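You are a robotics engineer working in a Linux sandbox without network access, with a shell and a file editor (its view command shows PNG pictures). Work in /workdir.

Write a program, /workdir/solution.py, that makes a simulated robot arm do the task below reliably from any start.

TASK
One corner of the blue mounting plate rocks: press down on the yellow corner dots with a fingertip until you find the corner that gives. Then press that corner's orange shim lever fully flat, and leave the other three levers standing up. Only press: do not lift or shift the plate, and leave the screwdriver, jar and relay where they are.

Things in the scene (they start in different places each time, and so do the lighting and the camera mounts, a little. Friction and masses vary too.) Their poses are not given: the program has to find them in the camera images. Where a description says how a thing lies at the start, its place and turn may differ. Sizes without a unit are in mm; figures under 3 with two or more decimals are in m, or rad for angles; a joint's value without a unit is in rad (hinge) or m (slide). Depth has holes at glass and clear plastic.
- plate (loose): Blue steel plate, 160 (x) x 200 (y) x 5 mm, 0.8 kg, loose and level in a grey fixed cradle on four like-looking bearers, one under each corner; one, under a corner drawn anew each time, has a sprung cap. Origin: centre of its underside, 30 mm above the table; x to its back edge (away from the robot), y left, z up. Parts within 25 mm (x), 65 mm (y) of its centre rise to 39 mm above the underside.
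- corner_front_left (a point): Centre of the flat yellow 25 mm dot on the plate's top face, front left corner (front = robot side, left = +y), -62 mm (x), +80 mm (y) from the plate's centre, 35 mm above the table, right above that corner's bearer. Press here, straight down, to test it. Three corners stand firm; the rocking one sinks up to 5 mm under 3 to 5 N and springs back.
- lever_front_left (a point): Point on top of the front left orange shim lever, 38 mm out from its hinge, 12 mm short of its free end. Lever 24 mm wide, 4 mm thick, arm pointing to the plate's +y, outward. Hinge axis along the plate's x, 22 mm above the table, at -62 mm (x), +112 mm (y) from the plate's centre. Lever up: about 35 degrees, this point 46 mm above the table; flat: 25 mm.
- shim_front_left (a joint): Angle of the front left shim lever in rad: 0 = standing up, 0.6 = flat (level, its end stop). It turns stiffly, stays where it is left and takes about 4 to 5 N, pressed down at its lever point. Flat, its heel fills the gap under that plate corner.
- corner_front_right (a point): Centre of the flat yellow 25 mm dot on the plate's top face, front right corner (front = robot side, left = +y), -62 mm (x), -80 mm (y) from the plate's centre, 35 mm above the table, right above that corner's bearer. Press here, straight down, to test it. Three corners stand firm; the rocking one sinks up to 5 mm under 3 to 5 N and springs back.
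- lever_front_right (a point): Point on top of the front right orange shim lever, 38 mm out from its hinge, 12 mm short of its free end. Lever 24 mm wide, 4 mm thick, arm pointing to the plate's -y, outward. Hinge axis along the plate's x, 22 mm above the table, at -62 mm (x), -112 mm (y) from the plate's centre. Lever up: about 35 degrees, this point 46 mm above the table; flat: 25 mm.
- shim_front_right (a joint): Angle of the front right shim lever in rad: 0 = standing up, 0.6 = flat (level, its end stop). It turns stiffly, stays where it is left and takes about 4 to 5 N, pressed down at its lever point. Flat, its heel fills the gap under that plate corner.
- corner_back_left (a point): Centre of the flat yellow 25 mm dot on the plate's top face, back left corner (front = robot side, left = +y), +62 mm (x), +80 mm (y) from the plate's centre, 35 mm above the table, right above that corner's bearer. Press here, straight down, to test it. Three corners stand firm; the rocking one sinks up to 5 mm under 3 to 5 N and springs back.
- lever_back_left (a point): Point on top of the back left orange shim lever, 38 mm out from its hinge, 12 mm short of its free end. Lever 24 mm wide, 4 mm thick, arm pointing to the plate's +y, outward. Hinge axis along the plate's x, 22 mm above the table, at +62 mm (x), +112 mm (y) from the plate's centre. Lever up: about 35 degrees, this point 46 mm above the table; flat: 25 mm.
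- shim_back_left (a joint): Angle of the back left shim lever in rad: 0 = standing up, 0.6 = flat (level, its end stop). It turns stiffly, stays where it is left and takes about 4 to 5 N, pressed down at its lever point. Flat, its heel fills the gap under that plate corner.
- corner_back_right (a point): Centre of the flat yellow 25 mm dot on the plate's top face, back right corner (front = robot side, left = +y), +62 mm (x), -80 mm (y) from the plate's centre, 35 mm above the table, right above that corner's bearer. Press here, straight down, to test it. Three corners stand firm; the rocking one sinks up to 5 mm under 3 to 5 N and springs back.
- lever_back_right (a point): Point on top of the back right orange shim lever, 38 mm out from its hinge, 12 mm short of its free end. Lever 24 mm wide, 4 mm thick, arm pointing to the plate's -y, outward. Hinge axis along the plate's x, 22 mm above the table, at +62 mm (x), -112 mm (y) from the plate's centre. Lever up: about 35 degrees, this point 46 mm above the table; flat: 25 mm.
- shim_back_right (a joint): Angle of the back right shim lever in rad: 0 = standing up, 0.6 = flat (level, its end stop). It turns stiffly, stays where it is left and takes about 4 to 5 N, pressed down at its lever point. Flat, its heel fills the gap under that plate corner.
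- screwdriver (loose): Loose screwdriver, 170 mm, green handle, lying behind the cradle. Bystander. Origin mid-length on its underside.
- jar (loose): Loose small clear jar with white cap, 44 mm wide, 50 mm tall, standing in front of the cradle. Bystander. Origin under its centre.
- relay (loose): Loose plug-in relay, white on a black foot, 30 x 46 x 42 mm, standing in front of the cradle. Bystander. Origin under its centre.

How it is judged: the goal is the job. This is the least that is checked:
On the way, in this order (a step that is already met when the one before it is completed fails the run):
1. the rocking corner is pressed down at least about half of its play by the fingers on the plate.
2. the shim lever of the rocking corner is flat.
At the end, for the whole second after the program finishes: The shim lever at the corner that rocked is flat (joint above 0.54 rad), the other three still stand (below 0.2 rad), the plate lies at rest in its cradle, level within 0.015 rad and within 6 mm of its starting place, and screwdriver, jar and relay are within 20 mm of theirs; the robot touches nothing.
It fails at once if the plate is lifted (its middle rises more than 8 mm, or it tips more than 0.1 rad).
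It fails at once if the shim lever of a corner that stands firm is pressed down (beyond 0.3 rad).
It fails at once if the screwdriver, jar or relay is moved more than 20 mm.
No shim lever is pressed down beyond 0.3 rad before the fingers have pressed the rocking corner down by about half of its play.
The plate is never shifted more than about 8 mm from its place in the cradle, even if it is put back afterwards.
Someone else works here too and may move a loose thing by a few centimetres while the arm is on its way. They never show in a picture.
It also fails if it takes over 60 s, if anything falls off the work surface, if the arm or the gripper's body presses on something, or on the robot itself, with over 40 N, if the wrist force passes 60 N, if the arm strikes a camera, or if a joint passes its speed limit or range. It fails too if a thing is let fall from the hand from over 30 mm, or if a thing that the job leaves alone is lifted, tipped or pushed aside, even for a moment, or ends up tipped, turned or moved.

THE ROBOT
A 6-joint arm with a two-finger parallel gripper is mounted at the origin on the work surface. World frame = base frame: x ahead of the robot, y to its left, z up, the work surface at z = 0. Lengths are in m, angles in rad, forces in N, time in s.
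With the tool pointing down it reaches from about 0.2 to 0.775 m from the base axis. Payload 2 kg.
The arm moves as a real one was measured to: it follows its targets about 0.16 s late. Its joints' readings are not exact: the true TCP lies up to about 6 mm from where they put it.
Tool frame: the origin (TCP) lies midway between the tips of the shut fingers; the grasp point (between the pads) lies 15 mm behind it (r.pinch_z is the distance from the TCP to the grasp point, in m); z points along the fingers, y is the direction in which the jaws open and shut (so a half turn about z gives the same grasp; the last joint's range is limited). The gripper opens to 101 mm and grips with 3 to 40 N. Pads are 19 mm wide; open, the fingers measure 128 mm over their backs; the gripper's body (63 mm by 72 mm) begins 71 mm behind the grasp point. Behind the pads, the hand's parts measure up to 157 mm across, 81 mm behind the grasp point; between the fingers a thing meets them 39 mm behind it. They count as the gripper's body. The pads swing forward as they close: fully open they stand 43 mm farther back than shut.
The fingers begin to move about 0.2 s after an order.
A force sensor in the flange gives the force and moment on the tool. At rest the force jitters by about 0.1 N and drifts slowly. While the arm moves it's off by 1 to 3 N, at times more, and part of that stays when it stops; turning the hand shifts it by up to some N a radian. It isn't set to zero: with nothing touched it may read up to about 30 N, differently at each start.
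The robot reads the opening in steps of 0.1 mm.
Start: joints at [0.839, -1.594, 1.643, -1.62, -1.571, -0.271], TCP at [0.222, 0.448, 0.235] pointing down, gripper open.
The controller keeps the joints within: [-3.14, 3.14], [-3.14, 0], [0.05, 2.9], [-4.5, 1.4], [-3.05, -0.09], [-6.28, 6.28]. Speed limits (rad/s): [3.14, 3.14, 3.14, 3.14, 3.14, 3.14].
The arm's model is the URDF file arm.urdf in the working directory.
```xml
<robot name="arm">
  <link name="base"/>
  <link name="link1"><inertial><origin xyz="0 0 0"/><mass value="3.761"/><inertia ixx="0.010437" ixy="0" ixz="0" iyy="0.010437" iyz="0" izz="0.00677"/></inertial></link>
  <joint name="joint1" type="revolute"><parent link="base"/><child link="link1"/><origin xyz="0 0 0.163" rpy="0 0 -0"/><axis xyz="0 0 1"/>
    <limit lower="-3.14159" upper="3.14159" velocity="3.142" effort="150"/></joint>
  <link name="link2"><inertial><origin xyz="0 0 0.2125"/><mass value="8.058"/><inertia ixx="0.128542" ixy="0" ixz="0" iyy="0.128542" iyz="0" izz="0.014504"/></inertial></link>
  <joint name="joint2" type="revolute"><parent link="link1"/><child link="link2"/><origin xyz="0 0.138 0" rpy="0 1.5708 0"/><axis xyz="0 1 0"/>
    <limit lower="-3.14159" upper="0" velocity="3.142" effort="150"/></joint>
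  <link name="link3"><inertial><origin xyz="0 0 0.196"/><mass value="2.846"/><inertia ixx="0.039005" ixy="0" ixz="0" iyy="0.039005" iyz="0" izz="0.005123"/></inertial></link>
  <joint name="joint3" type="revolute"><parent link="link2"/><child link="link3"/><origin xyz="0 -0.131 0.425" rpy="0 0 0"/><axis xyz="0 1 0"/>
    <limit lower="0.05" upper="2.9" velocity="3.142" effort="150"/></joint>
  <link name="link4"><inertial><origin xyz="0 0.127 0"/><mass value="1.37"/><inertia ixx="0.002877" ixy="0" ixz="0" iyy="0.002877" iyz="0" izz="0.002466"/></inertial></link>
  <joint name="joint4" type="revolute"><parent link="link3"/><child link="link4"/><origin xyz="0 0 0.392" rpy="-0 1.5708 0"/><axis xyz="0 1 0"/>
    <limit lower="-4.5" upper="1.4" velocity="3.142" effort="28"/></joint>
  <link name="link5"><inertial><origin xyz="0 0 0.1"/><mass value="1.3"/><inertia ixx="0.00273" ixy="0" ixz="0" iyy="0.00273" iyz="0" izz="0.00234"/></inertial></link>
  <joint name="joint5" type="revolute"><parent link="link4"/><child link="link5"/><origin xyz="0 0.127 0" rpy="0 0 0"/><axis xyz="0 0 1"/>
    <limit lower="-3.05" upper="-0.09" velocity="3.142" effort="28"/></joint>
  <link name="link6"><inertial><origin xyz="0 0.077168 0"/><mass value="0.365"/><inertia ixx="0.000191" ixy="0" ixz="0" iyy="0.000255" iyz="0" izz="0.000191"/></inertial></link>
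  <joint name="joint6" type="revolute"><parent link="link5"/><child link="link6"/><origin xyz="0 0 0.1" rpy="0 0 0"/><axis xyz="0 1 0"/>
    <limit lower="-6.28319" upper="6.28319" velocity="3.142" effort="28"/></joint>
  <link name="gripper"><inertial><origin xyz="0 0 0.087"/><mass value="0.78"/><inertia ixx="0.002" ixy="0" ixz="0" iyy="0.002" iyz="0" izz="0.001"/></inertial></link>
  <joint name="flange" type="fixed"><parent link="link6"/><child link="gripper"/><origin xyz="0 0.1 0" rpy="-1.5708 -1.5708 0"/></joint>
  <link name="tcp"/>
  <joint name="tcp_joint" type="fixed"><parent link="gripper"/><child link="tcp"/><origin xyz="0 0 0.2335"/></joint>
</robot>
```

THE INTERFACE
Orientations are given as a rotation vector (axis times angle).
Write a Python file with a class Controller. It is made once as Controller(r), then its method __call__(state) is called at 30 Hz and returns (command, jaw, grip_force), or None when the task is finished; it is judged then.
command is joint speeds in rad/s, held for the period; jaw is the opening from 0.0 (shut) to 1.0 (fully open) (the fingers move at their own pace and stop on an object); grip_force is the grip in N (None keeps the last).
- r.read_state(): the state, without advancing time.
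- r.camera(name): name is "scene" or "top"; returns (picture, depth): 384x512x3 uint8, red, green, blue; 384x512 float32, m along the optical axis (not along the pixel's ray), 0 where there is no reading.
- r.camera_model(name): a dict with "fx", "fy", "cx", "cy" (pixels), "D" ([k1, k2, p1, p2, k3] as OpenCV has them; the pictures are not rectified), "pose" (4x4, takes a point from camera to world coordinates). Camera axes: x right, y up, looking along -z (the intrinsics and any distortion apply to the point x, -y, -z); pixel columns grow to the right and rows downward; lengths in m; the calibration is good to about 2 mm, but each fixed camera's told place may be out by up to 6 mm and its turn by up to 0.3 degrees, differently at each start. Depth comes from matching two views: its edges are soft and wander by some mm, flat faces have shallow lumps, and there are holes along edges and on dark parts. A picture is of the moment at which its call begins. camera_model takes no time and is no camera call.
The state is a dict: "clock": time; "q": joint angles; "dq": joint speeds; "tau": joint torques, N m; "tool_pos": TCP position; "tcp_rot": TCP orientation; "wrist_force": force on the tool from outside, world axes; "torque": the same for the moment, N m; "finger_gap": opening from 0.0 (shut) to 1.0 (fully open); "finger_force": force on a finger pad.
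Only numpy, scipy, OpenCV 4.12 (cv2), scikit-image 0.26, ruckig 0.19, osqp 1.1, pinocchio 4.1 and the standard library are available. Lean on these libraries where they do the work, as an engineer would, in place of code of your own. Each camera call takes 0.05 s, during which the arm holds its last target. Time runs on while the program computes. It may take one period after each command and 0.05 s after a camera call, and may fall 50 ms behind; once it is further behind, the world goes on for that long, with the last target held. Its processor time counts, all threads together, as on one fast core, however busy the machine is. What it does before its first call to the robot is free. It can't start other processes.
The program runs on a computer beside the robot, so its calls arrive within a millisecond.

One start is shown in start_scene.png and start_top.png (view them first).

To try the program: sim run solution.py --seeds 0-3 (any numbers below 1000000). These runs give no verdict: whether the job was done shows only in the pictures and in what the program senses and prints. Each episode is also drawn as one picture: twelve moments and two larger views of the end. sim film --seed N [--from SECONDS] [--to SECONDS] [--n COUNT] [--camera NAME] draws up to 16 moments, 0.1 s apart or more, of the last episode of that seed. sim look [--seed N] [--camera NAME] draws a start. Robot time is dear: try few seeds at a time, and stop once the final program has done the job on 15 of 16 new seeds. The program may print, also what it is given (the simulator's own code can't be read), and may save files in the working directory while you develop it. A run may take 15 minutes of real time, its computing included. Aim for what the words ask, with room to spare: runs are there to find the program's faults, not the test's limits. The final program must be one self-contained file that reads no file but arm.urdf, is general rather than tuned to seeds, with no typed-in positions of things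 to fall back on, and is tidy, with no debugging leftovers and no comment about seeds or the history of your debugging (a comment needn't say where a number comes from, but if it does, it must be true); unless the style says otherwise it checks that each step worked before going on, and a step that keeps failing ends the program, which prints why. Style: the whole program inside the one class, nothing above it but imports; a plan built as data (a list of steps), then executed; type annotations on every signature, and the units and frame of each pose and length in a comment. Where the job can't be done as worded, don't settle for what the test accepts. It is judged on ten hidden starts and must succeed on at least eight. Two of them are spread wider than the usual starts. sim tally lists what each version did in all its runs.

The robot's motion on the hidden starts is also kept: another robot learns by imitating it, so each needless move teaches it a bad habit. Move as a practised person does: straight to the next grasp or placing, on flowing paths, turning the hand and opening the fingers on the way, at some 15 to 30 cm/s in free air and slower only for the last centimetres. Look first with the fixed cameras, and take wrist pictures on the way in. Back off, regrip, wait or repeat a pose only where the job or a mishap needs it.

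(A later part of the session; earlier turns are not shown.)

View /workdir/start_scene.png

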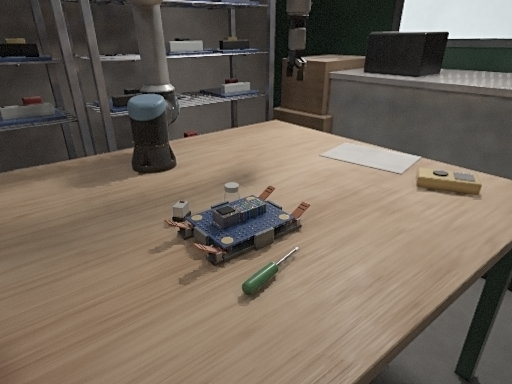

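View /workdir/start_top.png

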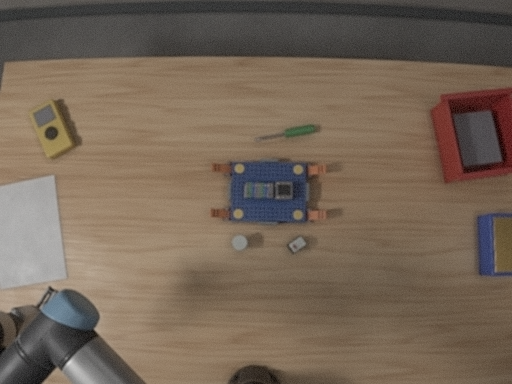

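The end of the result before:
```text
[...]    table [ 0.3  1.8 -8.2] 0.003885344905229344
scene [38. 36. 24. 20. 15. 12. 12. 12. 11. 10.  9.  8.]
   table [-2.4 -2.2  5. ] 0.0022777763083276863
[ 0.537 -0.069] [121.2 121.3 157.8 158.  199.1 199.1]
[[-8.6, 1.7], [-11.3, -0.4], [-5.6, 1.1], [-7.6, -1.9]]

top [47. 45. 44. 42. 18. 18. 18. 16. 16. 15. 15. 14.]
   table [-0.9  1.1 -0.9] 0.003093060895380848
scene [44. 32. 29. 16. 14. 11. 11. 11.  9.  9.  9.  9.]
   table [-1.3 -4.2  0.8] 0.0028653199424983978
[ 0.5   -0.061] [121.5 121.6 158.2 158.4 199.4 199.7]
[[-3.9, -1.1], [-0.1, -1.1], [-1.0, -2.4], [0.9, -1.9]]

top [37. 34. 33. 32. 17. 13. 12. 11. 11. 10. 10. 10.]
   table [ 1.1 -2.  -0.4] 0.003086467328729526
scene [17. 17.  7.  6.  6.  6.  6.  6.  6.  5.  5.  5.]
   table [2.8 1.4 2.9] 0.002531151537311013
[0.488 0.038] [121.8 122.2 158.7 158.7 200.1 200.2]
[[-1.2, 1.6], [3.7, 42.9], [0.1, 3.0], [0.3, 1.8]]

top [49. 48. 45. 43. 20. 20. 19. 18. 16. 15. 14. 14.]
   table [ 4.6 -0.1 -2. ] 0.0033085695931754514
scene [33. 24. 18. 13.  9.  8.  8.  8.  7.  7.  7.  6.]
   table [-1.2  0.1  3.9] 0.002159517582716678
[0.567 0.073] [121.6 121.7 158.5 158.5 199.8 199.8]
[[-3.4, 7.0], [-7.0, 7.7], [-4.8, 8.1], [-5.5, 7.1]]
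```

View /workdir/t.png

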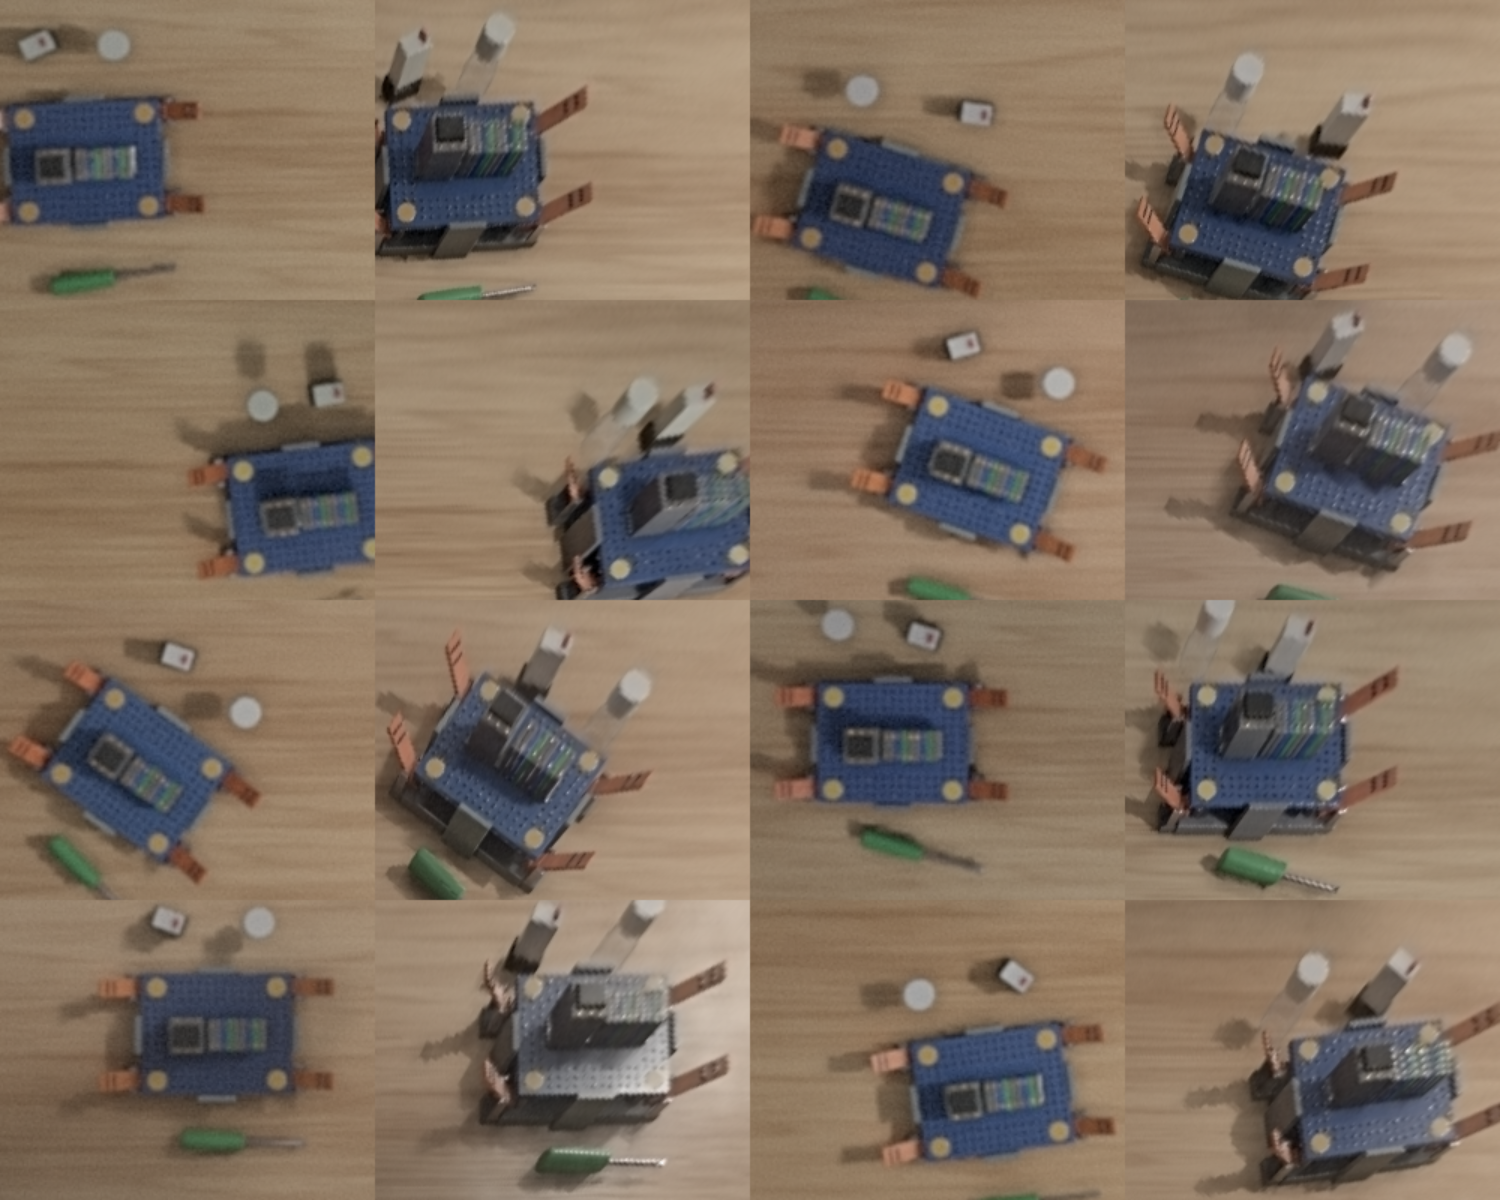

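```bash
cd /workdir; cat > p2.py <<'E'
exec(open('p.py').read().split('out=[]')[0])
from scipy.spatial.transform import Rotation as Ro
def level(m,dep):
    v,u=np.mgrid[2:384:4,2:512:4];d=dep[v,u].ravel()
    K=np.array([[m['fx'],0,m['cx']],[0,m['fy'],m['cy']],[0,0,1]])
    n=cv2.undistortPoints(np.c_[u.ravel(),v.ravel()].astype(float)[:,None],K,m['D'])[:,0]
    T=m['pose'].copy()
    P=(np.c_[n,np.ones(len(n))]*d[:,None]*[1,-1,-1])@T[:3,:3].T
    W=P+T[:3,3]
    ok=(d>0)&(abs(W[:,2])<.025)&(W[:,0]>.05)&(W[:,0]<.85)&(abs(W[:,1])<.6)
    P=P[ok];z=W[ok,2];A=np.c_[P[:,:2],np.ones(len(P))];k=np.ones(len(P),bool)
    for _ in range(5):
        c=np.linalg.lstsq(A[k],z[k],rcond=None)[0];e=z-A@c;k=abs(e)<2.5*e[k].std()
    print('   ',np.round(c*1000,1),k.sum(),round(e[k].std()*1000,1),end='')
    T[:3,:3]=Ro.from_rotvec([-c[1],c[0],0]).as_matrix()@T[:3,:3];T[2,3]-=c[2]
    return dict(m,pose=T)
for d in D:
 for fr in (0,1):
  res={}
  for c in('top','scene'):
    im,dep=d[c][fr];m=level(d[c+'_m'],dep)
    o=cv2.remap(im,proj(m,G),None,cv2.INTER_LINEAR).astype(np.float32)
    y=(o[...,0]+o[...,1])/2-o[...,2]
    rr=np.hypot(*np.mgrid[-10:11,-10:11])*S
    k=(rr<.0115)/(rr<.0115).sum()-((rr>.0125)&(rr<.016))/((rr>.0125)&(rr<.016)).sum()
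    R=cv2.filter2D(y,-1,k)
    pk=peak_local_max(R,min_distance=8,num_peaks=12)
    P=[]
    for i,j in pk:
        f=lambda a,b,c:.5*(a-c)/(a-2*b+c)
        P.append(G[i,j,:2]+S*np.array([f(*R[i-1:i+2,j]),f(*R[i,j-1:j+2])]))
    res[c]=(np.array(P),R[tuple(pk.T)])
  t=res['top'][0][:4]
  s=res['scene'][0]
  print(np.round(t.mean(0),4),np.median([np.round((s[np.argmin(np.linalg.norm(s-p,axis=1))]-p)*1000,1).tolist() for p in t],0))
E
python3 p2.py
```

```text
    [-0.5 -3.   5. ] 6275 2.5    [ 2.1 -2.2 -0.6] 4711 1.1[ 0.5254 -0.1317] [-2.15  0.75]
    [-0.6 -3.2  5. ] 6277 2.5    [ 2.3 -2.5 -0.4] 4703 1.1[ 0.5255 -0.1316] [-2.25  0.85]
    [1.9 0.7 6.6] 6238 2.4    [-0.2  3.7 -4. ] 4743 1.1[ 0.5859 -0.0756] [-4.9  2.9]
    [2.6 0.4 6.5] 6225 2.5    [-0.2  3.8 -4. ] 4726 1.1[ 0.585  -0.0751] [-4.    2.45]
    [-2.1  4.   0.9] 6245 2.5    [ 1.   1.1 -1.3] 4717 1.1[0.5905 0.155 ] [ 5.2  -6.65]
    [-1.9  4.   0.8] 6268 2.5    [ 1.   1.1 -1.4] 4733 1.1[0.5901 0.1551] [ 5.35 -6.6 ]
    [-0.4  1.5  2.4] 6527 2.4    [-3.5  3.5  4.9] 4971 1.1[0.5361 0.0522] [-3.6 -3.4]
    [-0.5  1.7  2.5] 6512 2.4    [-3.9  3.6  4.7] 4963 1.1[0.536  0.0521] [-3.4 -3.6]
    [-0.4  2.1 -8.5] 6173 2.5    [-3.3 -1.2  3.4] 4668 1.1[ 0.5389 -0.0721] [-2.  -0.6]
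    [-0.8  1.8 -8.5] 6210 2.6    [-3.5 -1.3  3.3] 4687 1.1[ 0.5393 -0.0718] [-2.2  -0.85]
    [-1.4  1.3 -0.8] 6342 2.5    [-1.3 -3.6  1.3] 4708 1.1[ 0.5021 -0.062 ] [-0.2   0.75]
    [-1.3  1.  -0.9] 6306 2.4    [-1.2 -3.4  1.3] 4686 1.1[ 0.502  -0.0618] [-0.3  0.3]
    [ 0.8 -1.9 -0.6] 6470 2.4    [2.7 1.6 3.4] 4815 1.1[0.4868 0.0403] [ 2.5  -3.85]
    [ 0.4 -1.9 -0.7] 6469 2.4    [2.9 1.4 3.6] 4813 1.1[0.4872 0.0403] [ 3.1 -3.7]
    [ 4.3  0.  -2.8] 6398 2.4    [-2.   0.   2.4] 4913 1.1[0.562  0.0732] [4.45 3.1 ]
    [ 4.2 -0.1 -2.9] 6390 2.4    [-1.9  0.2  2.4] 4912 1.1[0.5621 0.0733] [4.15 2.7 ]
```

```bash
cd /workdir; cat > solution.py <<'E'
import itertools
from typing import Any, Generator, Iterator

import cv2
import numpy as np
import pinocchio as pin
from ruckig import InputParameter, Ruckig, Trajectory
from scipy.interpolate import BSpline
from scipy.spatial.transform import Rotation
from skimage.feature import peak_local_max


class Controller:
    """Finds the rocking corner of the plate by touch and presses its shim lever flat.

    Units are m, rad, s and N. The world frame is the robot's base frame (z up, table at z = 0).
    The plate frame has its origin on the table under the plate's centre, x to the back edge, y left.
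    A tool pose is (x, y, z, yaw) of the TCP in the world frame, with the fingers pointing down.
    """

    class Failure(Exception):
        """A step that cannot be completed."""

    DT = 1 / 30  # s, control period

    # Centres of the yellow dots: (x, y) in m, plate frame, in order around the plate.
    DOTS = {
        "front_left": np.array([-0.062, 0.080]),
        "front_right": np.array([-0.062, -0.080]),
        "back_right": np.array([0.062, -0.080]),
        "back_left": np.array([0.062, 0.080]),
    }
    DOT_Z = 0.035  # m above the table
    DOT_RADIUS = 0.0125  # m

    def __init__(self, r: Any) -> None:
        self.r = r
        self.model = pin.buildModelFromUrdf("arm.urdf")
        self.data = self.model.createData()
        self.tcp = self.model.getFrameId("tcp")
        self.state = r.read_state()
        self.q = np.array(self.state["q"])
        x_axis = Rotation.from_rotvec(self.state["tcp_rot"]).apply([1, 0, 0])
        self.pose = np.append(self.state["tool_pos"], np.arctan2(x_axis[1], x_axis[0]))
        self.log = []
        self.tag = ''
        self.program = self.run()

    def __call__(self, state):
        self.state = state
        self.log.append((self.tag, self.pose.copy(), state))
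        pose = next(self.program, None)
        if pose is None:
            import pickle,time
            pickle.dump(self.log, open(f'data/l{self.centre[0]:.3f}_{self.centre[1]:.3f}.pkl','wb'))
            return None
        q = self.inverse_kinematics(pose)
        speeds = (q - self.q) / self.DT
        self.q, self.pose = q, pose
        return speeds, 0.0, 40.0

    def run(self):
        self.locate_plate()
        self.yaw = self.plate_yaw + np.pi * np.round((self.pose[3] - self.plate_yaw) / np.pi)
        for i,(name,v) in enumerate(zip(self.DOTS,(.008,.012,.016,.010))):
            self.tag='go'
            yield from self.travel(self.to_world(self.DOTS[name], 0.047), 0.088 if i!=1 else .07, v)
            self.tag=name
            F=[]
            while self.pose[2]>0.015:
                F.append(self.state['wrist_force'][2])
                if len(F)>12 and F[-1]-np.median(F[8:12])>8: break
                yield self.pose-[0,0,v*self.DT,0]
            for _ in range(20): yield self.pose
            for _ in range(25): yield self.pose+[0,0,.012*self.DT,0]
        self.tag='go'
        yield from self.travel(self.to_world(np.array([.062,.143]), 0.062), 0.075, .02)
        self.tag='lever'
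        F=[]
        while self.pose[2]>0.010:
            F.append(self.state['wrist_force'][2])
            if len(F)>10 and F[-1]-np.median(F[6:10])>12: break
            yield self.pose-[0,0,(.02 if self.pose[2]>.032 else .01)*self.DT,0]
        for _ in range(20): yield self.pose
        for _ in range(25): yield self.pose+[0,0,.05*self.DT,0]

    # ---------------------------------------------------------------- seeing

    def locate_plate(self) -> None:
        """Sets the plate's centre and yaw from the dots seen by both fixed cameras."""
        top = self.fit_plate(self.find_dots("top"))
        scene = self.fit_plate(self.find_dots("scene"))
        print(top, scene)
        self.centre, self.plate_yaw = top
        if scene is not None:
            self.centre = (top[0] + scene[0]) / 2

    def levelled_pose(self, camera: dict, matrix: np.ndarray, depth: np.ndarray) -> np.ndarray:
        """Camera-to-world pose (4x4, m), corrected in tilt and height so that the table lies at z = 0."""
        rows, cols = (index.ravel() for index in np.mgrid[2:depth.shape[0]:4, 2:depth.shape[1]:4])
        rays = cv2.undistortPoints(np.c_[cols, rows].astype(float)[:, None], matrix, camera["D"])[:, 0]
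        pose = np.array(camera["pose"])
        offsets = (np.c_[rays, np.ones(len(rays))] * depth[rows, cols, None] * [1, -1, -1]) @ pose[:3, :3].T
        x, y, z = (offsets + pose[:3, 3]).T  # m, world frame
        table = (np.abs(z) < 0.025) & (x > 0.05) & (x < 0.85) & (np.abs(y) < 0.6)
        terms, z = np.c_[offsets[table, :2], np.ones(table.sum())], z[table]
        inliers = np.ones(len(z), bool)
        for _ in range(5):
            plane = np.linalg.lstsq(terms[inliers], z[inliers], rcond=None)[0]
            residual = z - terms @ plane
            inliers = np.abs(residual) < 2.5 * residual[inliers].std()
        pose[:3, :3] = Rotation.from_rotvec([-plane[1], plane[0], 0]).as_matrix() @ pose[:3, :3]
        pose[2, 3] -= plane[2]
        return pose

    def find_dots(self, name: str) -> np.ndarray:
        """Dot-sized yellow spots at the plate's height: rows of x, y (m, world frame) and contrast."""
        picture, depth = self.r.camera(name)
        camera = self.r.camera_model(name)
        matrix = np.array([[camera["fx"], 0, camera["cx"]], [0, camera["fy"], camera["cy"]], [0, 0, 1]])
        to_optical = np.diag([1, -1, -1, 1]) @ np.linalg.inv(self.levelled_pose(camera, matrix, depth))

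        # Resample the picture on a level grid at the dots' height; columns run along x, rows along y.
        cell, origin, size = 0.002, np.array([0.15, -0.5]), (350, 500)  # m; m, world frame; cells
        grid = np.array([[cell, 0, origin[0]], [0, cell, origin[1]], [0, 0, self.DOT_Z], [0, 0, 1]])
        maps = cv2.initUndistortRectifyMap(
            matrix, camera["D"], np.linalg.inv(to_optical[:3] @ grid), np.eye(3), size, cv2.CV_32FC1)
        yellowness = picture.astype(np.float32) @ np.float32([0.5, 0.5, -1])
        view = cv2.remap(yellowness, *maps, cv2.INTER_LINEAR, borderMode=cv2.BORDER_REPLICATE)

        radius = np.hypot(*np.mgrid[-8:9, -8:9]) * cell  # m
        disc, ring = radius < self.DOT_RADIUS - cell / 2, (radius > self.DOT_RADIUS) & (radius < 0.016)
        contrast = cv2.filter2D(view, -1, disc / disc.sum() - ring / ring.sum())
        spots = []
        for row, col in peak_local_max(contrast, min_distance=8, num_peaks=16):
            lines = np.array([contrast[row, col - 1:col + 2], contrast[row - 1:row + 2, col]])
            vertex = (lines @ [0.5, 0, -0.5]) / np.minimum(lines @ [1, -2, 1], -1e-6)
            spots.append([*(origin + cell * (vertex + [col, row])), contrast[row, col]])
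        return np.array(spots).reshape(-1, 3)

    def fit_plate(self, spots: np.ndarray) -> tuple[np.ndarray, float] | None:
        """Centre (m, world frame) and yaw (rad) of the best match of at least three spots to the dots."""
        dots = np.array([complex(*dot) for dot in self.DOTS.values()])
        seen = spots[:, 0] + 1j * spots[:, 1]
        tolerance = 0.007  # m
        best, best_score = None, 0.0
        for a, b in itertools.permutations(seen, 2):
            if abs(abs(b - a) - abs(dots[1] - dots[0])) > tolerance:
                continue
            turn = np.exp(1j * np.angle((b - a) / (dots[1] - dots[0])))
            misses = np.abs((a + b) / 2 + turn * (dots - dots[:2].mean()) - seen[:, None])
            found = misses.min(axis=0) < tolerance
            matches = misses.argmin(axis=0)[found]
            if found.sum() >= 3 and spots[matches, 2].sum() > best_score:
                best, best_score = (dots[found], seen[matches]), spots[matches, 2].sum()
        if best is None:
            return None
        dots, seen = best
        yaw = np.angle(np.vdot(dots - dots.mean(), seen - seen.mean()))
        centre = seen.mean() - np.exp(1j * yaw) * dots.mean()
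        return np.array([centre.real, centre.imag]), (yaw + np.pi / 2) % np.pi - np.pi / 2

    # ---------------------------------------------------------------- moving

    def to_world(self, point: np.ndarray, z: float) -> np.ndarray:
        """World position (m) of a point (x, y in m, plate frame) at height z (m)."""
        return np.append(self.centre, z) + Rotation.from_euler("z", self.plate_yaw).apply([*point, 0])

    def inverse_kinematics(self, pose: np.ndarray) -> np.ndarray:
        """Joint angles (rad) for a tool pose close to the present one."""
        goal = pin.SE3(pin.rpy.rpyToMatrix(np.pi, 0.0, pose[3]), pose[:3].copy())
        q = self.q.copy()
        for _ in range(3):
            pin.framesForwardKinematics(self.model, self.data, q)
            error = pin.log6(self.data.oMf[self.tcp].actInv(goal)).vector
            q += np.linalg.solve(pin.computeFrameJacobian(self.model, self.data, q, self.tcp), error)
        return q

    def travel(self, goal: np.ndarray, height: float, end_speed: float) -> Iterator[np.ndarray]:
        start = self.pose.copy()
        goal = np.append(goal, self.yaw)
        rise, fall = start.copy(), goal.copy()
        rise[2], fall[2] = max(height, start[2]), max(height, goal[2])
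        share = min(0.5, 0.03 / np.linalg.norm(fall[:2] - rise[:2]))
        points = [start, rise, rise + share * (fall - rise), fall - share * (fall - rise), fall, goal]
        path = BSpline(np.r_[0, 0, np.linspace(0, 1, len(points) - 1), 1, 1], points, 2)(np.linspace(0, 1, 400))
        lengths = np.r_[0, np.cumsum(np.linalg.norm(np.diff(path[:, :3], axis=0), axis=1))]
        limits, timing = InputParameter(1), Trajectory(1)
        limits.target_position, limits.target_velocity = [lengths[-1]], [end_speed]
        limits.max_velocity, limits.max_acceleration, limits.max_jerk = [0.28], [0.7], [5.0]
        Ruckig(1).calculate(limits, timing)
        for t in np.arange(timing.duration, 0, -self.DT)[::-1]:
            distance = timing.at_time(t)[0][0]
            yield np.array([np.interp(distance, lengths, column) for column in path.T])
E
cp solution.py explore.py; sim run explore.py --seeds 0-1; ls pics data
cat > pl.py <<'E'
import pickle,glob,numpy as np,sys
try:
    import matplotlib; print('mpl')
except Exception as e: print(e)
E
python3 pl.py
```

```text
seed 0: ran (22.23 s)
  peaks (forces smoothed over 0.04 s; joint_speed as a share of its limit): {'wrist_N': 55.87, 'joint_speed': 0.22}
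  printed:
    (array([0.53619288, 0.0520391 ]), np.float64(-0.34102882030511594)) (array([0.5324345, 0.0487865]), np.float64(-0.34174970083522815))
seed 1: ran (21.7 s)
  peaks (forces smoothed over 0.04 s; joint_speed as a share of its limit): {'wrist_N': 36.18, 'joint_speed': 0.27}
  printed:
    (array([0.59063855, 0.155168  ]), np.float64(0.12130541887179569)) (array([0.59549749, 0.14846884]), np.float64(0.1237520886044714))
seed 0 drawn, picture: /workdir/pics/film_10_0.png
seed 1 drawn, picture: /workdir/pics/film_10_1.png
2 run
data:
g1799216549612659793.pkl
g1799216549844537357.pkl
g1799216550038894517.pkl
g1799216550094445417.pkl
g1799216558051218402.pkl
g1799216558738151156.pkl
g1799216558803365513.pkl
g1799216559514783879.pkl
l0.534_0.050.pkl
l0.593_0.152.pkl

pics:
film_10_0.png
film_10_1.png
No module named 'matplotlib'
```

View /workdir/pics/film_10_0.png

```bash
cd /workdir; cat > pl.py <<'E'
import pickle,glob,numpy as np,sys,cv2,itertools
rows=[]
for f in sys.argv[1:]:
    L=pickle.load(open(f,'rb'));ims=[]
    prev=None
    for tag,g in itertools.groupby(L,key=lambda l:l[0]):
        g=list(g)
        if tag in('go',''): prev=g; continue
        g=prev[-12:]+g
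        im=np.full((420,380,3),255,np.uint8)
        F=np.array([l[2]['wrist_force'] for l in g]);F-=np.median(F[18:22],0)
        z=np.array([l[2]['tool_pos'][2] for l in g])*1000;zc=np.array([l[1][2] for l in g])*1000
        lo=15 if tag=='lever' else 22; sc=8 if tag=='lever' else 13
        for zz in range(15,65,5): cv2.line(im,(int((zz-lo)*sc),0),(int((zz-lo)*sc),420),(220,220,220));cv2.putText(im,str(zz),(int((zz-lo)*sc),415),0,.4,(0,0,0))
        for ff in range(0,40,5): cv2.line(im,(0,360-ff*10),(380,360-ff*10),(220,220,220))
        k=np.argmin(zc)
        for i in range(len(z)): cv2.circle(im,(int((z[i]-lo)*sc),int(360-F[i,2]*10)),2,(0,0,255) if i<=k else (255,0,0),-1)
        cv2.putText(im,tag,(100,15),0,.5,(0,0,0));ims.append(im)
    while len(ims)<5: ims.append(np.full((420,380,3),255,np.uint8))
    rows.append(np.hstack(ims[:5]))
cv2.imwrite('t.png',np.vstack(rows))
E
python3 pl.py data/l*.pkl
python3 - <<'E'
import pickle,numpy as np
np.set_printoptions(suppress=True,precision=2,linewidth=200)
L=pickle.load(open('/workdir/data/l0.534_0.050.pkl','rb'))
for i,(t,p,s) in enumerate(L[:270]): 
  if i%2==0: print(t,round(s['clock'],2),p[:3]*1000,s['tool_pos']*1000,s['wrist_force'],round(s['finger_gap'],2))
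E
```

View /workdir/t.png

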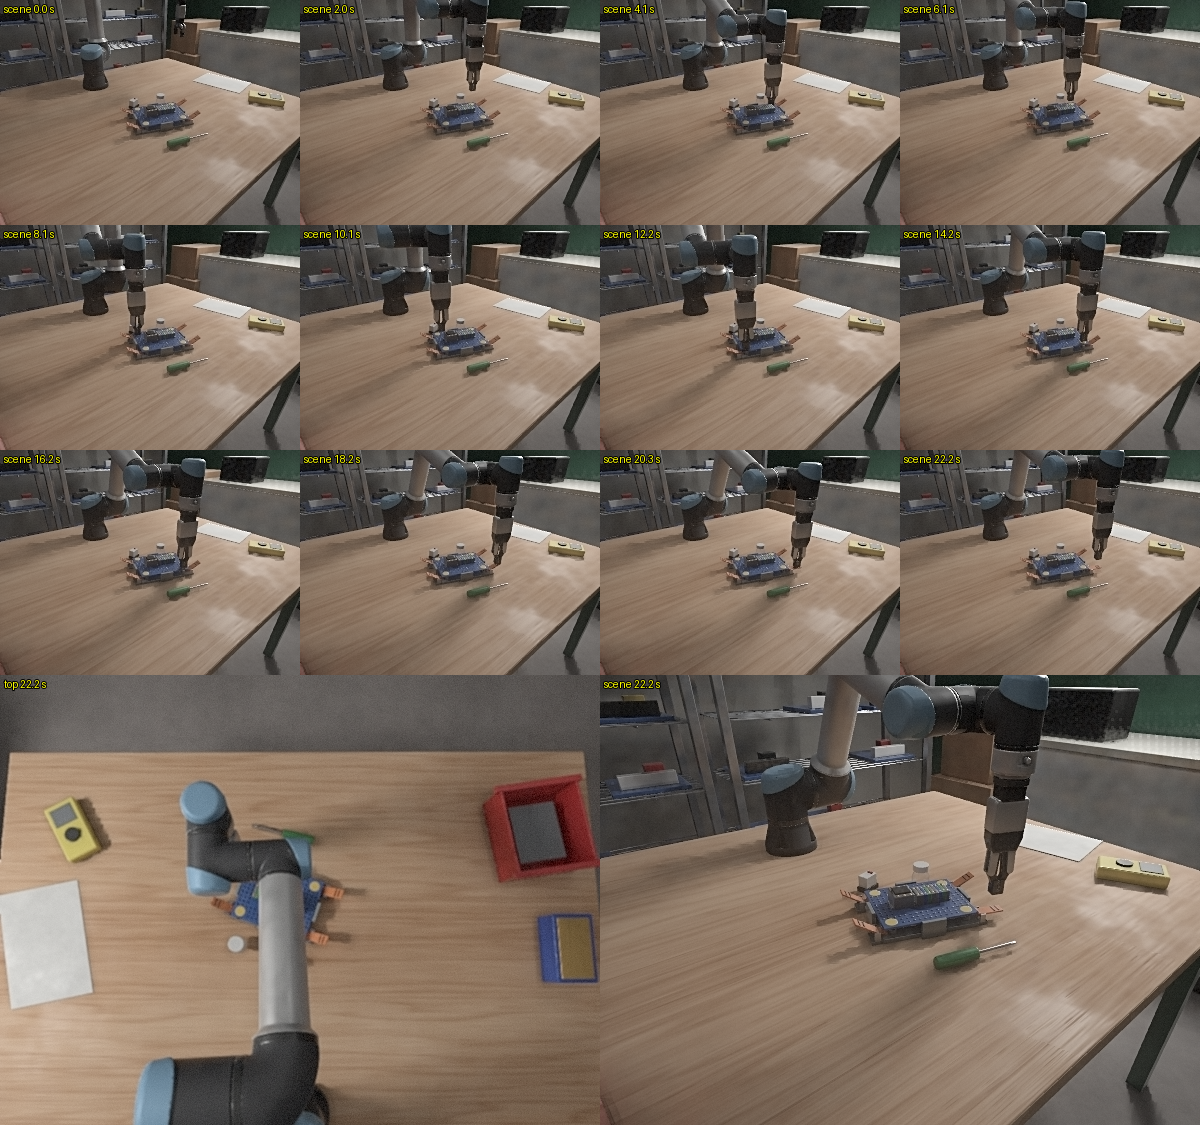

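```text
 0.0 [222.32 447.84 234.99] [222.32 447.84 234.99] [  4.08   7.65 -12.81] 1.0
go 0.17 [222.38 447.78 234.96] [222.32 447.85 234.99] [  4.27   7.69 -12.74] 1.0
go 0.23 [223.1  447.   234.58] [222.37 447.8  234.98] [  3.88   7.63 -12.97] 1.0
go 0.3 [225.42 444.51 233.36] [222.62 447.54 234.86] [  3.48   7.61 -12.62] 1.0
go 0.37 [229.72 439.89 231.11] [223.66 446.46 234.34] [  3.23   8.56 -12.48] 0.96
go 0.43 [236.01 433.13 227.81] [226.03 443.92 233.06] [  3.34   7.95 -12.38] 0.91
go 0.5 [244.3  424.22 223.46] [230.13 439.61 230.98] [  3.69   8.24 -12.22] 0.84
go 0.57 [254.53 413.22 218.1 ] [236.1  433.29 227.87] [  3.96   9.09 -14.25] 0.76
go 0.63 [266.09 400.8  212.04] [244.02 424.93 223.78] [  3.64   9.26 -13.39] 0.66
go 0.7 [278.05 387.94 205.77] [253.69 414.71 218.77] [  3.5    7.76 -12.62] 0.55
go 0.77 [290.02 375.07 199.49] [264.57 403.18 213.12] [  3.13   7.21 -10.94] 0.44
go 0.83 [302.   362.2  193.21] [276.06 390.93 207.11] [  4.09   6.57 -12.51] 0.34
go 0.9 [313.97 349.33 186.93] [287.84 378.34 200.95] [  5.48   6.3  -13.13] 0.26
go 0.97 [325.95 336.46 180.65] [299.74 365.6  194.73] [  5.18   5.75 -13.92] 0.17
go 1.03 [337.92 323.59 174.37] [311.68 352.8  188.46] [  7.25   7.46 -11.79] 0.09
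go 1.1 [349.9  310.72 168.09] [323.63 339.96 182.19] [  7.46   6.25 -13.3 ] 0.01
go 1.17 [361.87 297.85 161.81] [335.58 327.11 175.91] [  8.2    5.87 -13.78] 0.0
go 1.23 [373.84 284.98 155.54] [347.56 314.26 169.63] [  7.97   5.97 -13.26] -0.0
go 1.3 [385.82 272.11 149.26] [359.51 301.41 163.33] [  6.88   5.01 -13.19] -0.0
go 1.37 [397.79 259.24 142.98] [371.48 288.56 157.08] [  8.27   7.28 -13.78] -0.0
go 1.43 [409.77 246.37 136.7 ] [383.44 275.7  150.81] [  9.3    3.22 -13.26] -0.0
go 1.5 [421.74 233.5  130.42] [395.4  262.83 144.54] [  9.4    5.4  -12.97] -0.0
go 1.57 [433.71 220.63 124.14] [407.37 249.97 138.28] [  8.46   3.72 -12.84] -0.0
go 1.63 [445.69 207.76 117.86] [419.35 237.11 132.03] [  9.68   3.02 -11.42] -0.0
go 1.7 [457.66 194.89 111.58] [431.3  224.23 125.75] [  9.68   2.75 -13.05] -0.0
go 1.77 [469.64 182.02 105.31] [443.25 211.38 119.49] [  9.43   4.04 -13.83] -0.0
go 1.83 [481.6  169.16  99.03] [455.22 198.5  113.23] [  9.74   2.17 -13.04] -0.0
go 1.9 [493.11 156.78  92.95] [467.16 185.64 106.96] [ 10.67   1.06 -12.86] -0.0
go 1.97 [499.67 149.74  80.87] [478.95 172.98 100.67] [ 11.53  -0.4  -12.73] -0.0
go 2.03 [501.72 147.53  68.42] [489.2  162.03  92.71] [ 12.2    0.14 -11.77] -0.0
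go 2.1 [502.4  146.8   58.77] [495.81 154.61  82.27] [ 10.56  -0.66 -11.9 ] -0.0
go 2.17 [502.6  146.59  52.18] [499.38 150.41  71.57] [  9.95  -0.42 -13.58] -0.0
go 2.23 [502.64 146.55  48.63] [501.09 148.28  62.35] [ 10.06   0.25 -13.21] -0.0
go 2.3 [502.64 146.54  47.3 ] [501.84 147.29  55.53] [  9.99   0.62 -13.07] -0.0
front_left 2.37 [502.64 146.54  46.73] [502.2  146.85  51.27] [  9.53  -0.14 -13.87] -0.0
front_left 2.43 [502.64 146.54  46.2 ] [502.44 146.67  48.87] [ 10.02  -0.11 -13.23] -0.0
front_left 2.5 [502.64 146.54  45.67] [502.53 146.59  47.48] [  9.97  -0.3  -12.93] -0.0
front_left 2.57 [502.64 146.54  45.13] [502.59 146.57  46.59] [ 10.38  -0.39 -12.64] -0.0
front_left 2.63 [502.64 146.54  44.6 ] [502.62 146.56  45.91] [ 10.08   0.03 -12.65] -0.0
front_left 2.7 [502.64 146.54  44.07] [502.63 146.55  45.31] [ 10.25   0.17 -13.17] -0.0
front_left 2.77 [502.64 146.54  43.53] [502.64 146.55  44.76] [ 10.46   0.37 -13.15] -0.0
front_left 2.83 [502.64 146.54  43.  ] [502.64 146.55  44.21] [ 10.29  -0.13 -12.7 ] -0.0
front_left 2.9 [502.64 146.54  42.47] [502.65 146.55  43.68] [ 10.54  -0.44 -12.74] -0.0
front_left 2.97 [502.64 146.54  41.93] [502.65 146.55  43.14] [ 10.26   0.11 -12.22] -0.0
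front_left 3.03 [502.64 146.54  41.4 ] [502.65 146.55  42.61] [ 10.47  -0.41 -13.04] -0.0
front_left 3.1 [502.64 146.54  40.87] [502.65 146.55  42.08] [ 10.66   0.32 -12.81] -0.0
front_left 3.17 [502.64 146.54  40.33] [502.65 146.55  41.54] [  9.99  -0.14 -13.41] -0.0
front_left 3.23 [502.64 146.54  39.8 ] [502.64 146.55  41.  ] [ 10.27  -0.51 -13.27] -0.0
front_left 3.3 [502.64 146.54  39.27] [502.65 146.55  40.47] [ 10.2   -0.18 -12.87] -0.0
front_left 3.37 [502.64 146.54  38.73] [502.65 146.55  39.94] [  9.85  -0.79 -12.55] -0.0
front_left 3.43 [502.64 146.54  38.2 ] [502.65 146.55  39.4 ] [  9.9   -0.18 -12.73] -0.0
front_left 3.5 [502.64 146.54  37.67] [502.65 146.55  38.87] [ 10.01   0.31 -12.72] -0.0
front_left 3.57 [502.64 146.54  37.13] [502.66 146.54  38.35] [  9.03  -0.13 -10.1 ] 0.0
front_left 3.63 [502.64 146.54  36.6 ] [502.67 146.57  37.91] [  8.03  -0.19 -10.15] 0.0
front_left 3.7 [502.64 146.54  36.07] [502.67 146.59  37.42] [ 8.09  0.1  -9.11] 0.0
front_left 3.77 [502.64 146.54  35.53] [502.67 146.6   36.9 ] [ 8.02  0.08 -8.68] 0.0
front_left 3.83 [502.64 146.54  35.  ] [502.68 146.61  36.4 ] [ 7.83 -0.16 -8.09] 0.0
front_left 3.9 [502.64 146.54  34.47] [502.68 146.62  35.89] [ 7.8  -0.2  -8.18] 0.0
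front_left 3.97 [502.64 146.54  33.93] [502.67 146.63  35.35] [ 7.39  0.29 -7.72] 0.0
front_left 4.03 [502.64 146.54  33.4 ] [502.68 146.64  34.84] [ 6.96  0.81 -6.79] 0.0
front_left 4.1 [502.64 146.54  32.87] [502.69 146.64  34.33] [ 7.2   0.35 -6.79] 0.0
front_left 4.17 [502.64 146.54  32.33] [502.72 146.64  33.86] [ 4.87  0.47 -1.08] 0.0
front_left 4.23 [502.64 146.54  32.33] [502.78 146.66  33.64] [1.84 0.32 6.38] 0.0
front_left 4.3 [502.64 146.54  32.33] [502.82 146.68  33.53] [-0.16  0.37 10.15] 0.0
front_left 4.37 [502.64 146.54  32.33] [502.83 146.69  33.49] [-1.02  0.38 11.21] 0.0
front_left 4.43 [502.64 146.54  32.33] [502.84 146.69  33.49] [-1.48  0.43 11.89] 0.0
front_left 4.5 [502.64 146.54  32.33] [502.84 146.69  33.48] [-1.28  0.21 12.17] 0.0
front_left 4.57 [502.64 146.54  32.33] [502.84 146.69  33.48] [-1.46  0.08 12.15] 0.0
front_left 4.63 [502.64 146.54  32.33] [502.84 146.69  33.47] [-1.49  0.42 12.27] 0.0
front_left 4.7 [502.64 146.54  32.33] [502.84 146.69  33.47] [-1.74  0.49 12.26] 0.0
front_left 4.77 [502.64 146.54  32.33] [502.85 146.69  33.47] [-1.76  0.1  12.  ] 0.0
front_left 4.83 [502.64 146.54  32.33] [502.84 146.69  33.47] [-1.73  0.05 12.32] 0.0
front_left 4.9 [502.64 146.54  33.13] [502.84 146.69  33.49] [-1.16  0.33 11.38] 0.0
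front_left 4.97 [502.64 146.54  33.93] [502.78 146.68  33.63] [1.13 0.32 5.83] 0.0
front_left 5.03 [502.64 146.54  34.73] [502.72 146.68  33.89] [ 4.83  0.29 -2.79] 0.0
front_left 5.1 [502.64 146.54  35.53] [502.67 146.66  34.25] [ 6.94  0.32 -7.38] 0.0
front_left 5.17 [502.64 146.54  36.33] [502.66 146.65  34.87] [ 6.86 -0.64 -7.63] 0.0
front_left 5.23 [502.64 146.54  37.13] [502.66 146.63  35.61] [ 7.69 -0.15 -7.7 ] 0.0
front_left 5.3 [502.64 146.54  37.93] [502.65 146.61  36.36] [ 8.25  0.23 -9.01] 0.0
front_left 5.37 [502.64 146.54  38.73] [502.66 146.6   37.14] [ 8.44  0.1  -9.02] 0.0
front_left 5.43 [502.64 146.54  39.53] [502.68 146.58  37.92] [  8.63  -0.15 -10.14] 0.0
front_left 5.5 [502.64 146.54  40.33] [502.69 146.56  38.67] [  9.76  -0.42 -13.53] 0.0
front_left 5.57 [502.64 146.54  41.13] [502.65 146.55  39.37] [  9.91  -0.53 -13.  ] -0.0
front_left 5.63 [502.64 146.54  41.93] [502.65 146.55  40.15] [  9.7    0.01 -13.07] -0.0
go 5.7 [502.64 146.54  42.34] [502.65 146.55  40.96] [  9.88  -0.2  -13.19] -0.0
go 5.77 [502.64 146.54  42.9 ] [502.66 146.55  41.65] [ 10.33  -0.21 -13.26] -0.0
go 5.83 [502.62 146.5   45.42] [502.64 146.55  42.23] [ 10.22  -0.04 -13.56] -0.0
go 5.9 [502.5  146.14  50.92] [502.55 146.52  43.39] [ 10.1   -0.73 -13.14] -0.0
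go 5.97 [501.92 144.5   59.35] [502.43 146.38  46.2 ] [ 10.7   -0.29 -12.77] -0.0
go 6.03 [499.65 138.1   68.57] [502.16 145.67  51.39] [ 10.58   0.38 -13.58] -0.0
go 6.1 [494.76 124.34  70.  ] [501.35 142.92  58.55] [ 10.83   1.92 -12.19] -0.0
go 6.17 [488.94 107.94  70.  ] [499.09 135.77  64.52] [ 10.03   0.77 -11.39] -0.0
go 6.23 [482.74  90.46  70.  ] [495.16 124.19  67.7 ] [  9.4    0.31 -12.16] -0.0
go 6.3 [476.5   72.87  70.  ] [490.03 109.55  69.11] [  9.02  -0.78 -12.61] -0.0
go 6.37 [470.25  55.28  70.  ] [484.35  93.25  69.73] [  9.66  -0.37 -13.14] -0.0
go 6.43 [464.06  37.83  70.  ] [478.36  76.19  69.99] [  9.46  -0.1  -13.53] -0.0
go 6.5 [458.28  21.55  70.  ] [472.26  58.88  70.1 ] [  8.66  -0.35 -13.57] -0.0
go 6.57 [453.39   7.76  69.86] [466.23  41.9   70.13] [  8.87  -1.62 -13.39] -0.0
go 6.63 [450.28  -1.    63.76] [460.63  26.16  70.01] [  9.69  -0.48 -12.57] -0.0
go 6.7 [449.36  -3.59  55.85] [456.09  13.11  68.09] [ 11.39  -1.23 -11.22] -0.0
go 6.77 [449.16  -4.15  50.57] [452.87   4.46  63.29] [  9.8   -1.64 -13.03] -0.0
go 6.83 [449.13  -4.24  48.05] [450.89  -0.22  57.58] [ 10.08  -0.96 -12.81] -0.0
go 6.9 [449.13  -4.24  47.  ] [449.85  -2.46  52.92] [  9.49  -0.75 -11.6 ] -0.0
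front_right 6.97 [449.13  -4.24  46.2 ] [449.38  -3.47  49.87] [  9.68  -0.48 -13.05] -0.0
front_right 7.03 [449.13  -4.24  45.4 ] [449.26  -3.92  48.05] [ 10.49  -0.97 -13.08] -0.0
front_right 7.1 [449.13  -4.24  44.6 ] [449.17  -4.1   46.75] [ 10.05   0.42 -12.52] -0.0
front_right 7.17 [449.13  -4.24  43.8 ] [449.14  -4.18  45.75] [ 10.23   0.35 -12.06] -0.0
front_right 7.23 [449.13  -4.24  43.  ] [449.14  -4.21  44.86] [ 10.41   0.45 -12.86] -0.0
front_right 7.3 [449.13  -4.24  42.2 ] [449.14  -4.23  44.03] [ 10.35  -0.25 -12.94] -0.0
front_right 7.37 [449.13  -4.24  41.4 ] [449.14  -4.24  43.22] [ 10.15   0.04 -12.85] -0.0
front_right 7.43 [449.13  -4.24  40.6 ] [449.14  -4.24  42.41] [ 10.26  -0.22 -12.79] -0.0
front_right 7.5 [449.13  -4.24  39.8 ] [449.14  -4.24  41.61] [ 10.43  -0.32 -12.57] -0.0
front_right 7.57 [449.13  -4.24  39.  ] [449.14  -4.24  40.8 ] [ 10.44   0.08 -12.69] -0.0
front_right 7.63 [449.13  -4.24  38.2 ] [449.13  -4.24  40.  ] [ 10.28  -0.   -12.75] -0.0
front_right 7.7 [449.13  -4.24  37.4 ] [449.14  -4.24  39.2 ] [ 10.21   0.06 -12.88] -0.0
front_right 7.77 [449.13  -4.24  36.6 ] [449.14  -4.24  38.4 ] [ 10.38   0.11 -12.82] -0.0
front_right 7.83 [449.13  -4.24  35.8 ] [449.18  -4.26  37.75] [2.1  2.18 6.71] 0.0
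front_right 7.9 [449.13  -4.24  35.8 ] [449.26  -4.28  37.57] [-6.37  4.46 24.27] 0.0
front_right 7.97 [449.13  -4.24  35.8 ] [449.3   -4.28  37.48] [-10.51   5.04  32.34] 0.0
front_right 8.03 [449.13  -4.24  35.8 ] [449.32  -4.28  37.45] [-12.31   5.21  35.49] 0.0
front_right 8.1 [449.13  -4.24  35.8 ] [449.33  -4.29  37.44] [-12.46   6.06  37.01] 0.0
front_right 8.17 [449.13  -4.24  35.8 ] [449.33  -4.29  37.43] [-13.17   5.72  37.3 ] 0.0
front_right 8.23 [449.13  -4.24  35.8 ] [449.33  -4.29  37.43] [-12.94   5.78  37.67] 0.0
front_right 8.3 [449.13  -4.24  35.8 ] [449.33  -4.29  37.43] [-12.95   5.8   37.32] 0.0
front_right 8.37 [449.13  -4.24  35.8 ] [449.34  -4.29  37.43] [-13.23   5.66  37.44] 0.0
front_right 8.43 [449.13  -4.24  35.8 ] [449.33  -4.29  37.43] [-13.36   5.55  37.68] 0.0
front_right 8.5 [449.13  -4.24  35.8 ] [449.33  -4.29  37.43] [-12.96   5.91  37.58] 0.0
front_right 8.57 [449.13  -4.24  36.6 ] [449.33  -4.28  37.44] [-12.48   5.68  36.12] 0.0
front_right 8.63 [449.13  -4.24  37.4 ] [449.27  -4.26  37.55] [-8.19  4.2  25.01] 0.0
front_right 8.7 [449.13  -4.24  38.2 ] [449.22  -4.24  37.71] [-1.2   2.58  9.93] 0.0
front_right 8.77 [449.13  -4.24  39.  ] [449.16  -4.23  37.91] [ 6.69  0.63 -6.92] 0.0
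front_right 8.83 [449.13  -4.24  39.8 ] [449.17  -4.23  38.25] [ 10.1   -0.11 -12.97] -0.0
front_right 8.9 [449.13  -4.24  40.6 ] [449.15  -4.24  38.89] [  9.94  -0.26 -13.12] -0.0
front_right 8.97 [449.13  -4.24  41.4 ] [449.14  -4.24  39.64] [  9.69  -0.72 -12.55] -0.0
front_right 9.03 [449.13  -4.24  42.2 ] [449.14  -4.24  40.43] [ 10.01  -0.66 -12.39] -0.0
```

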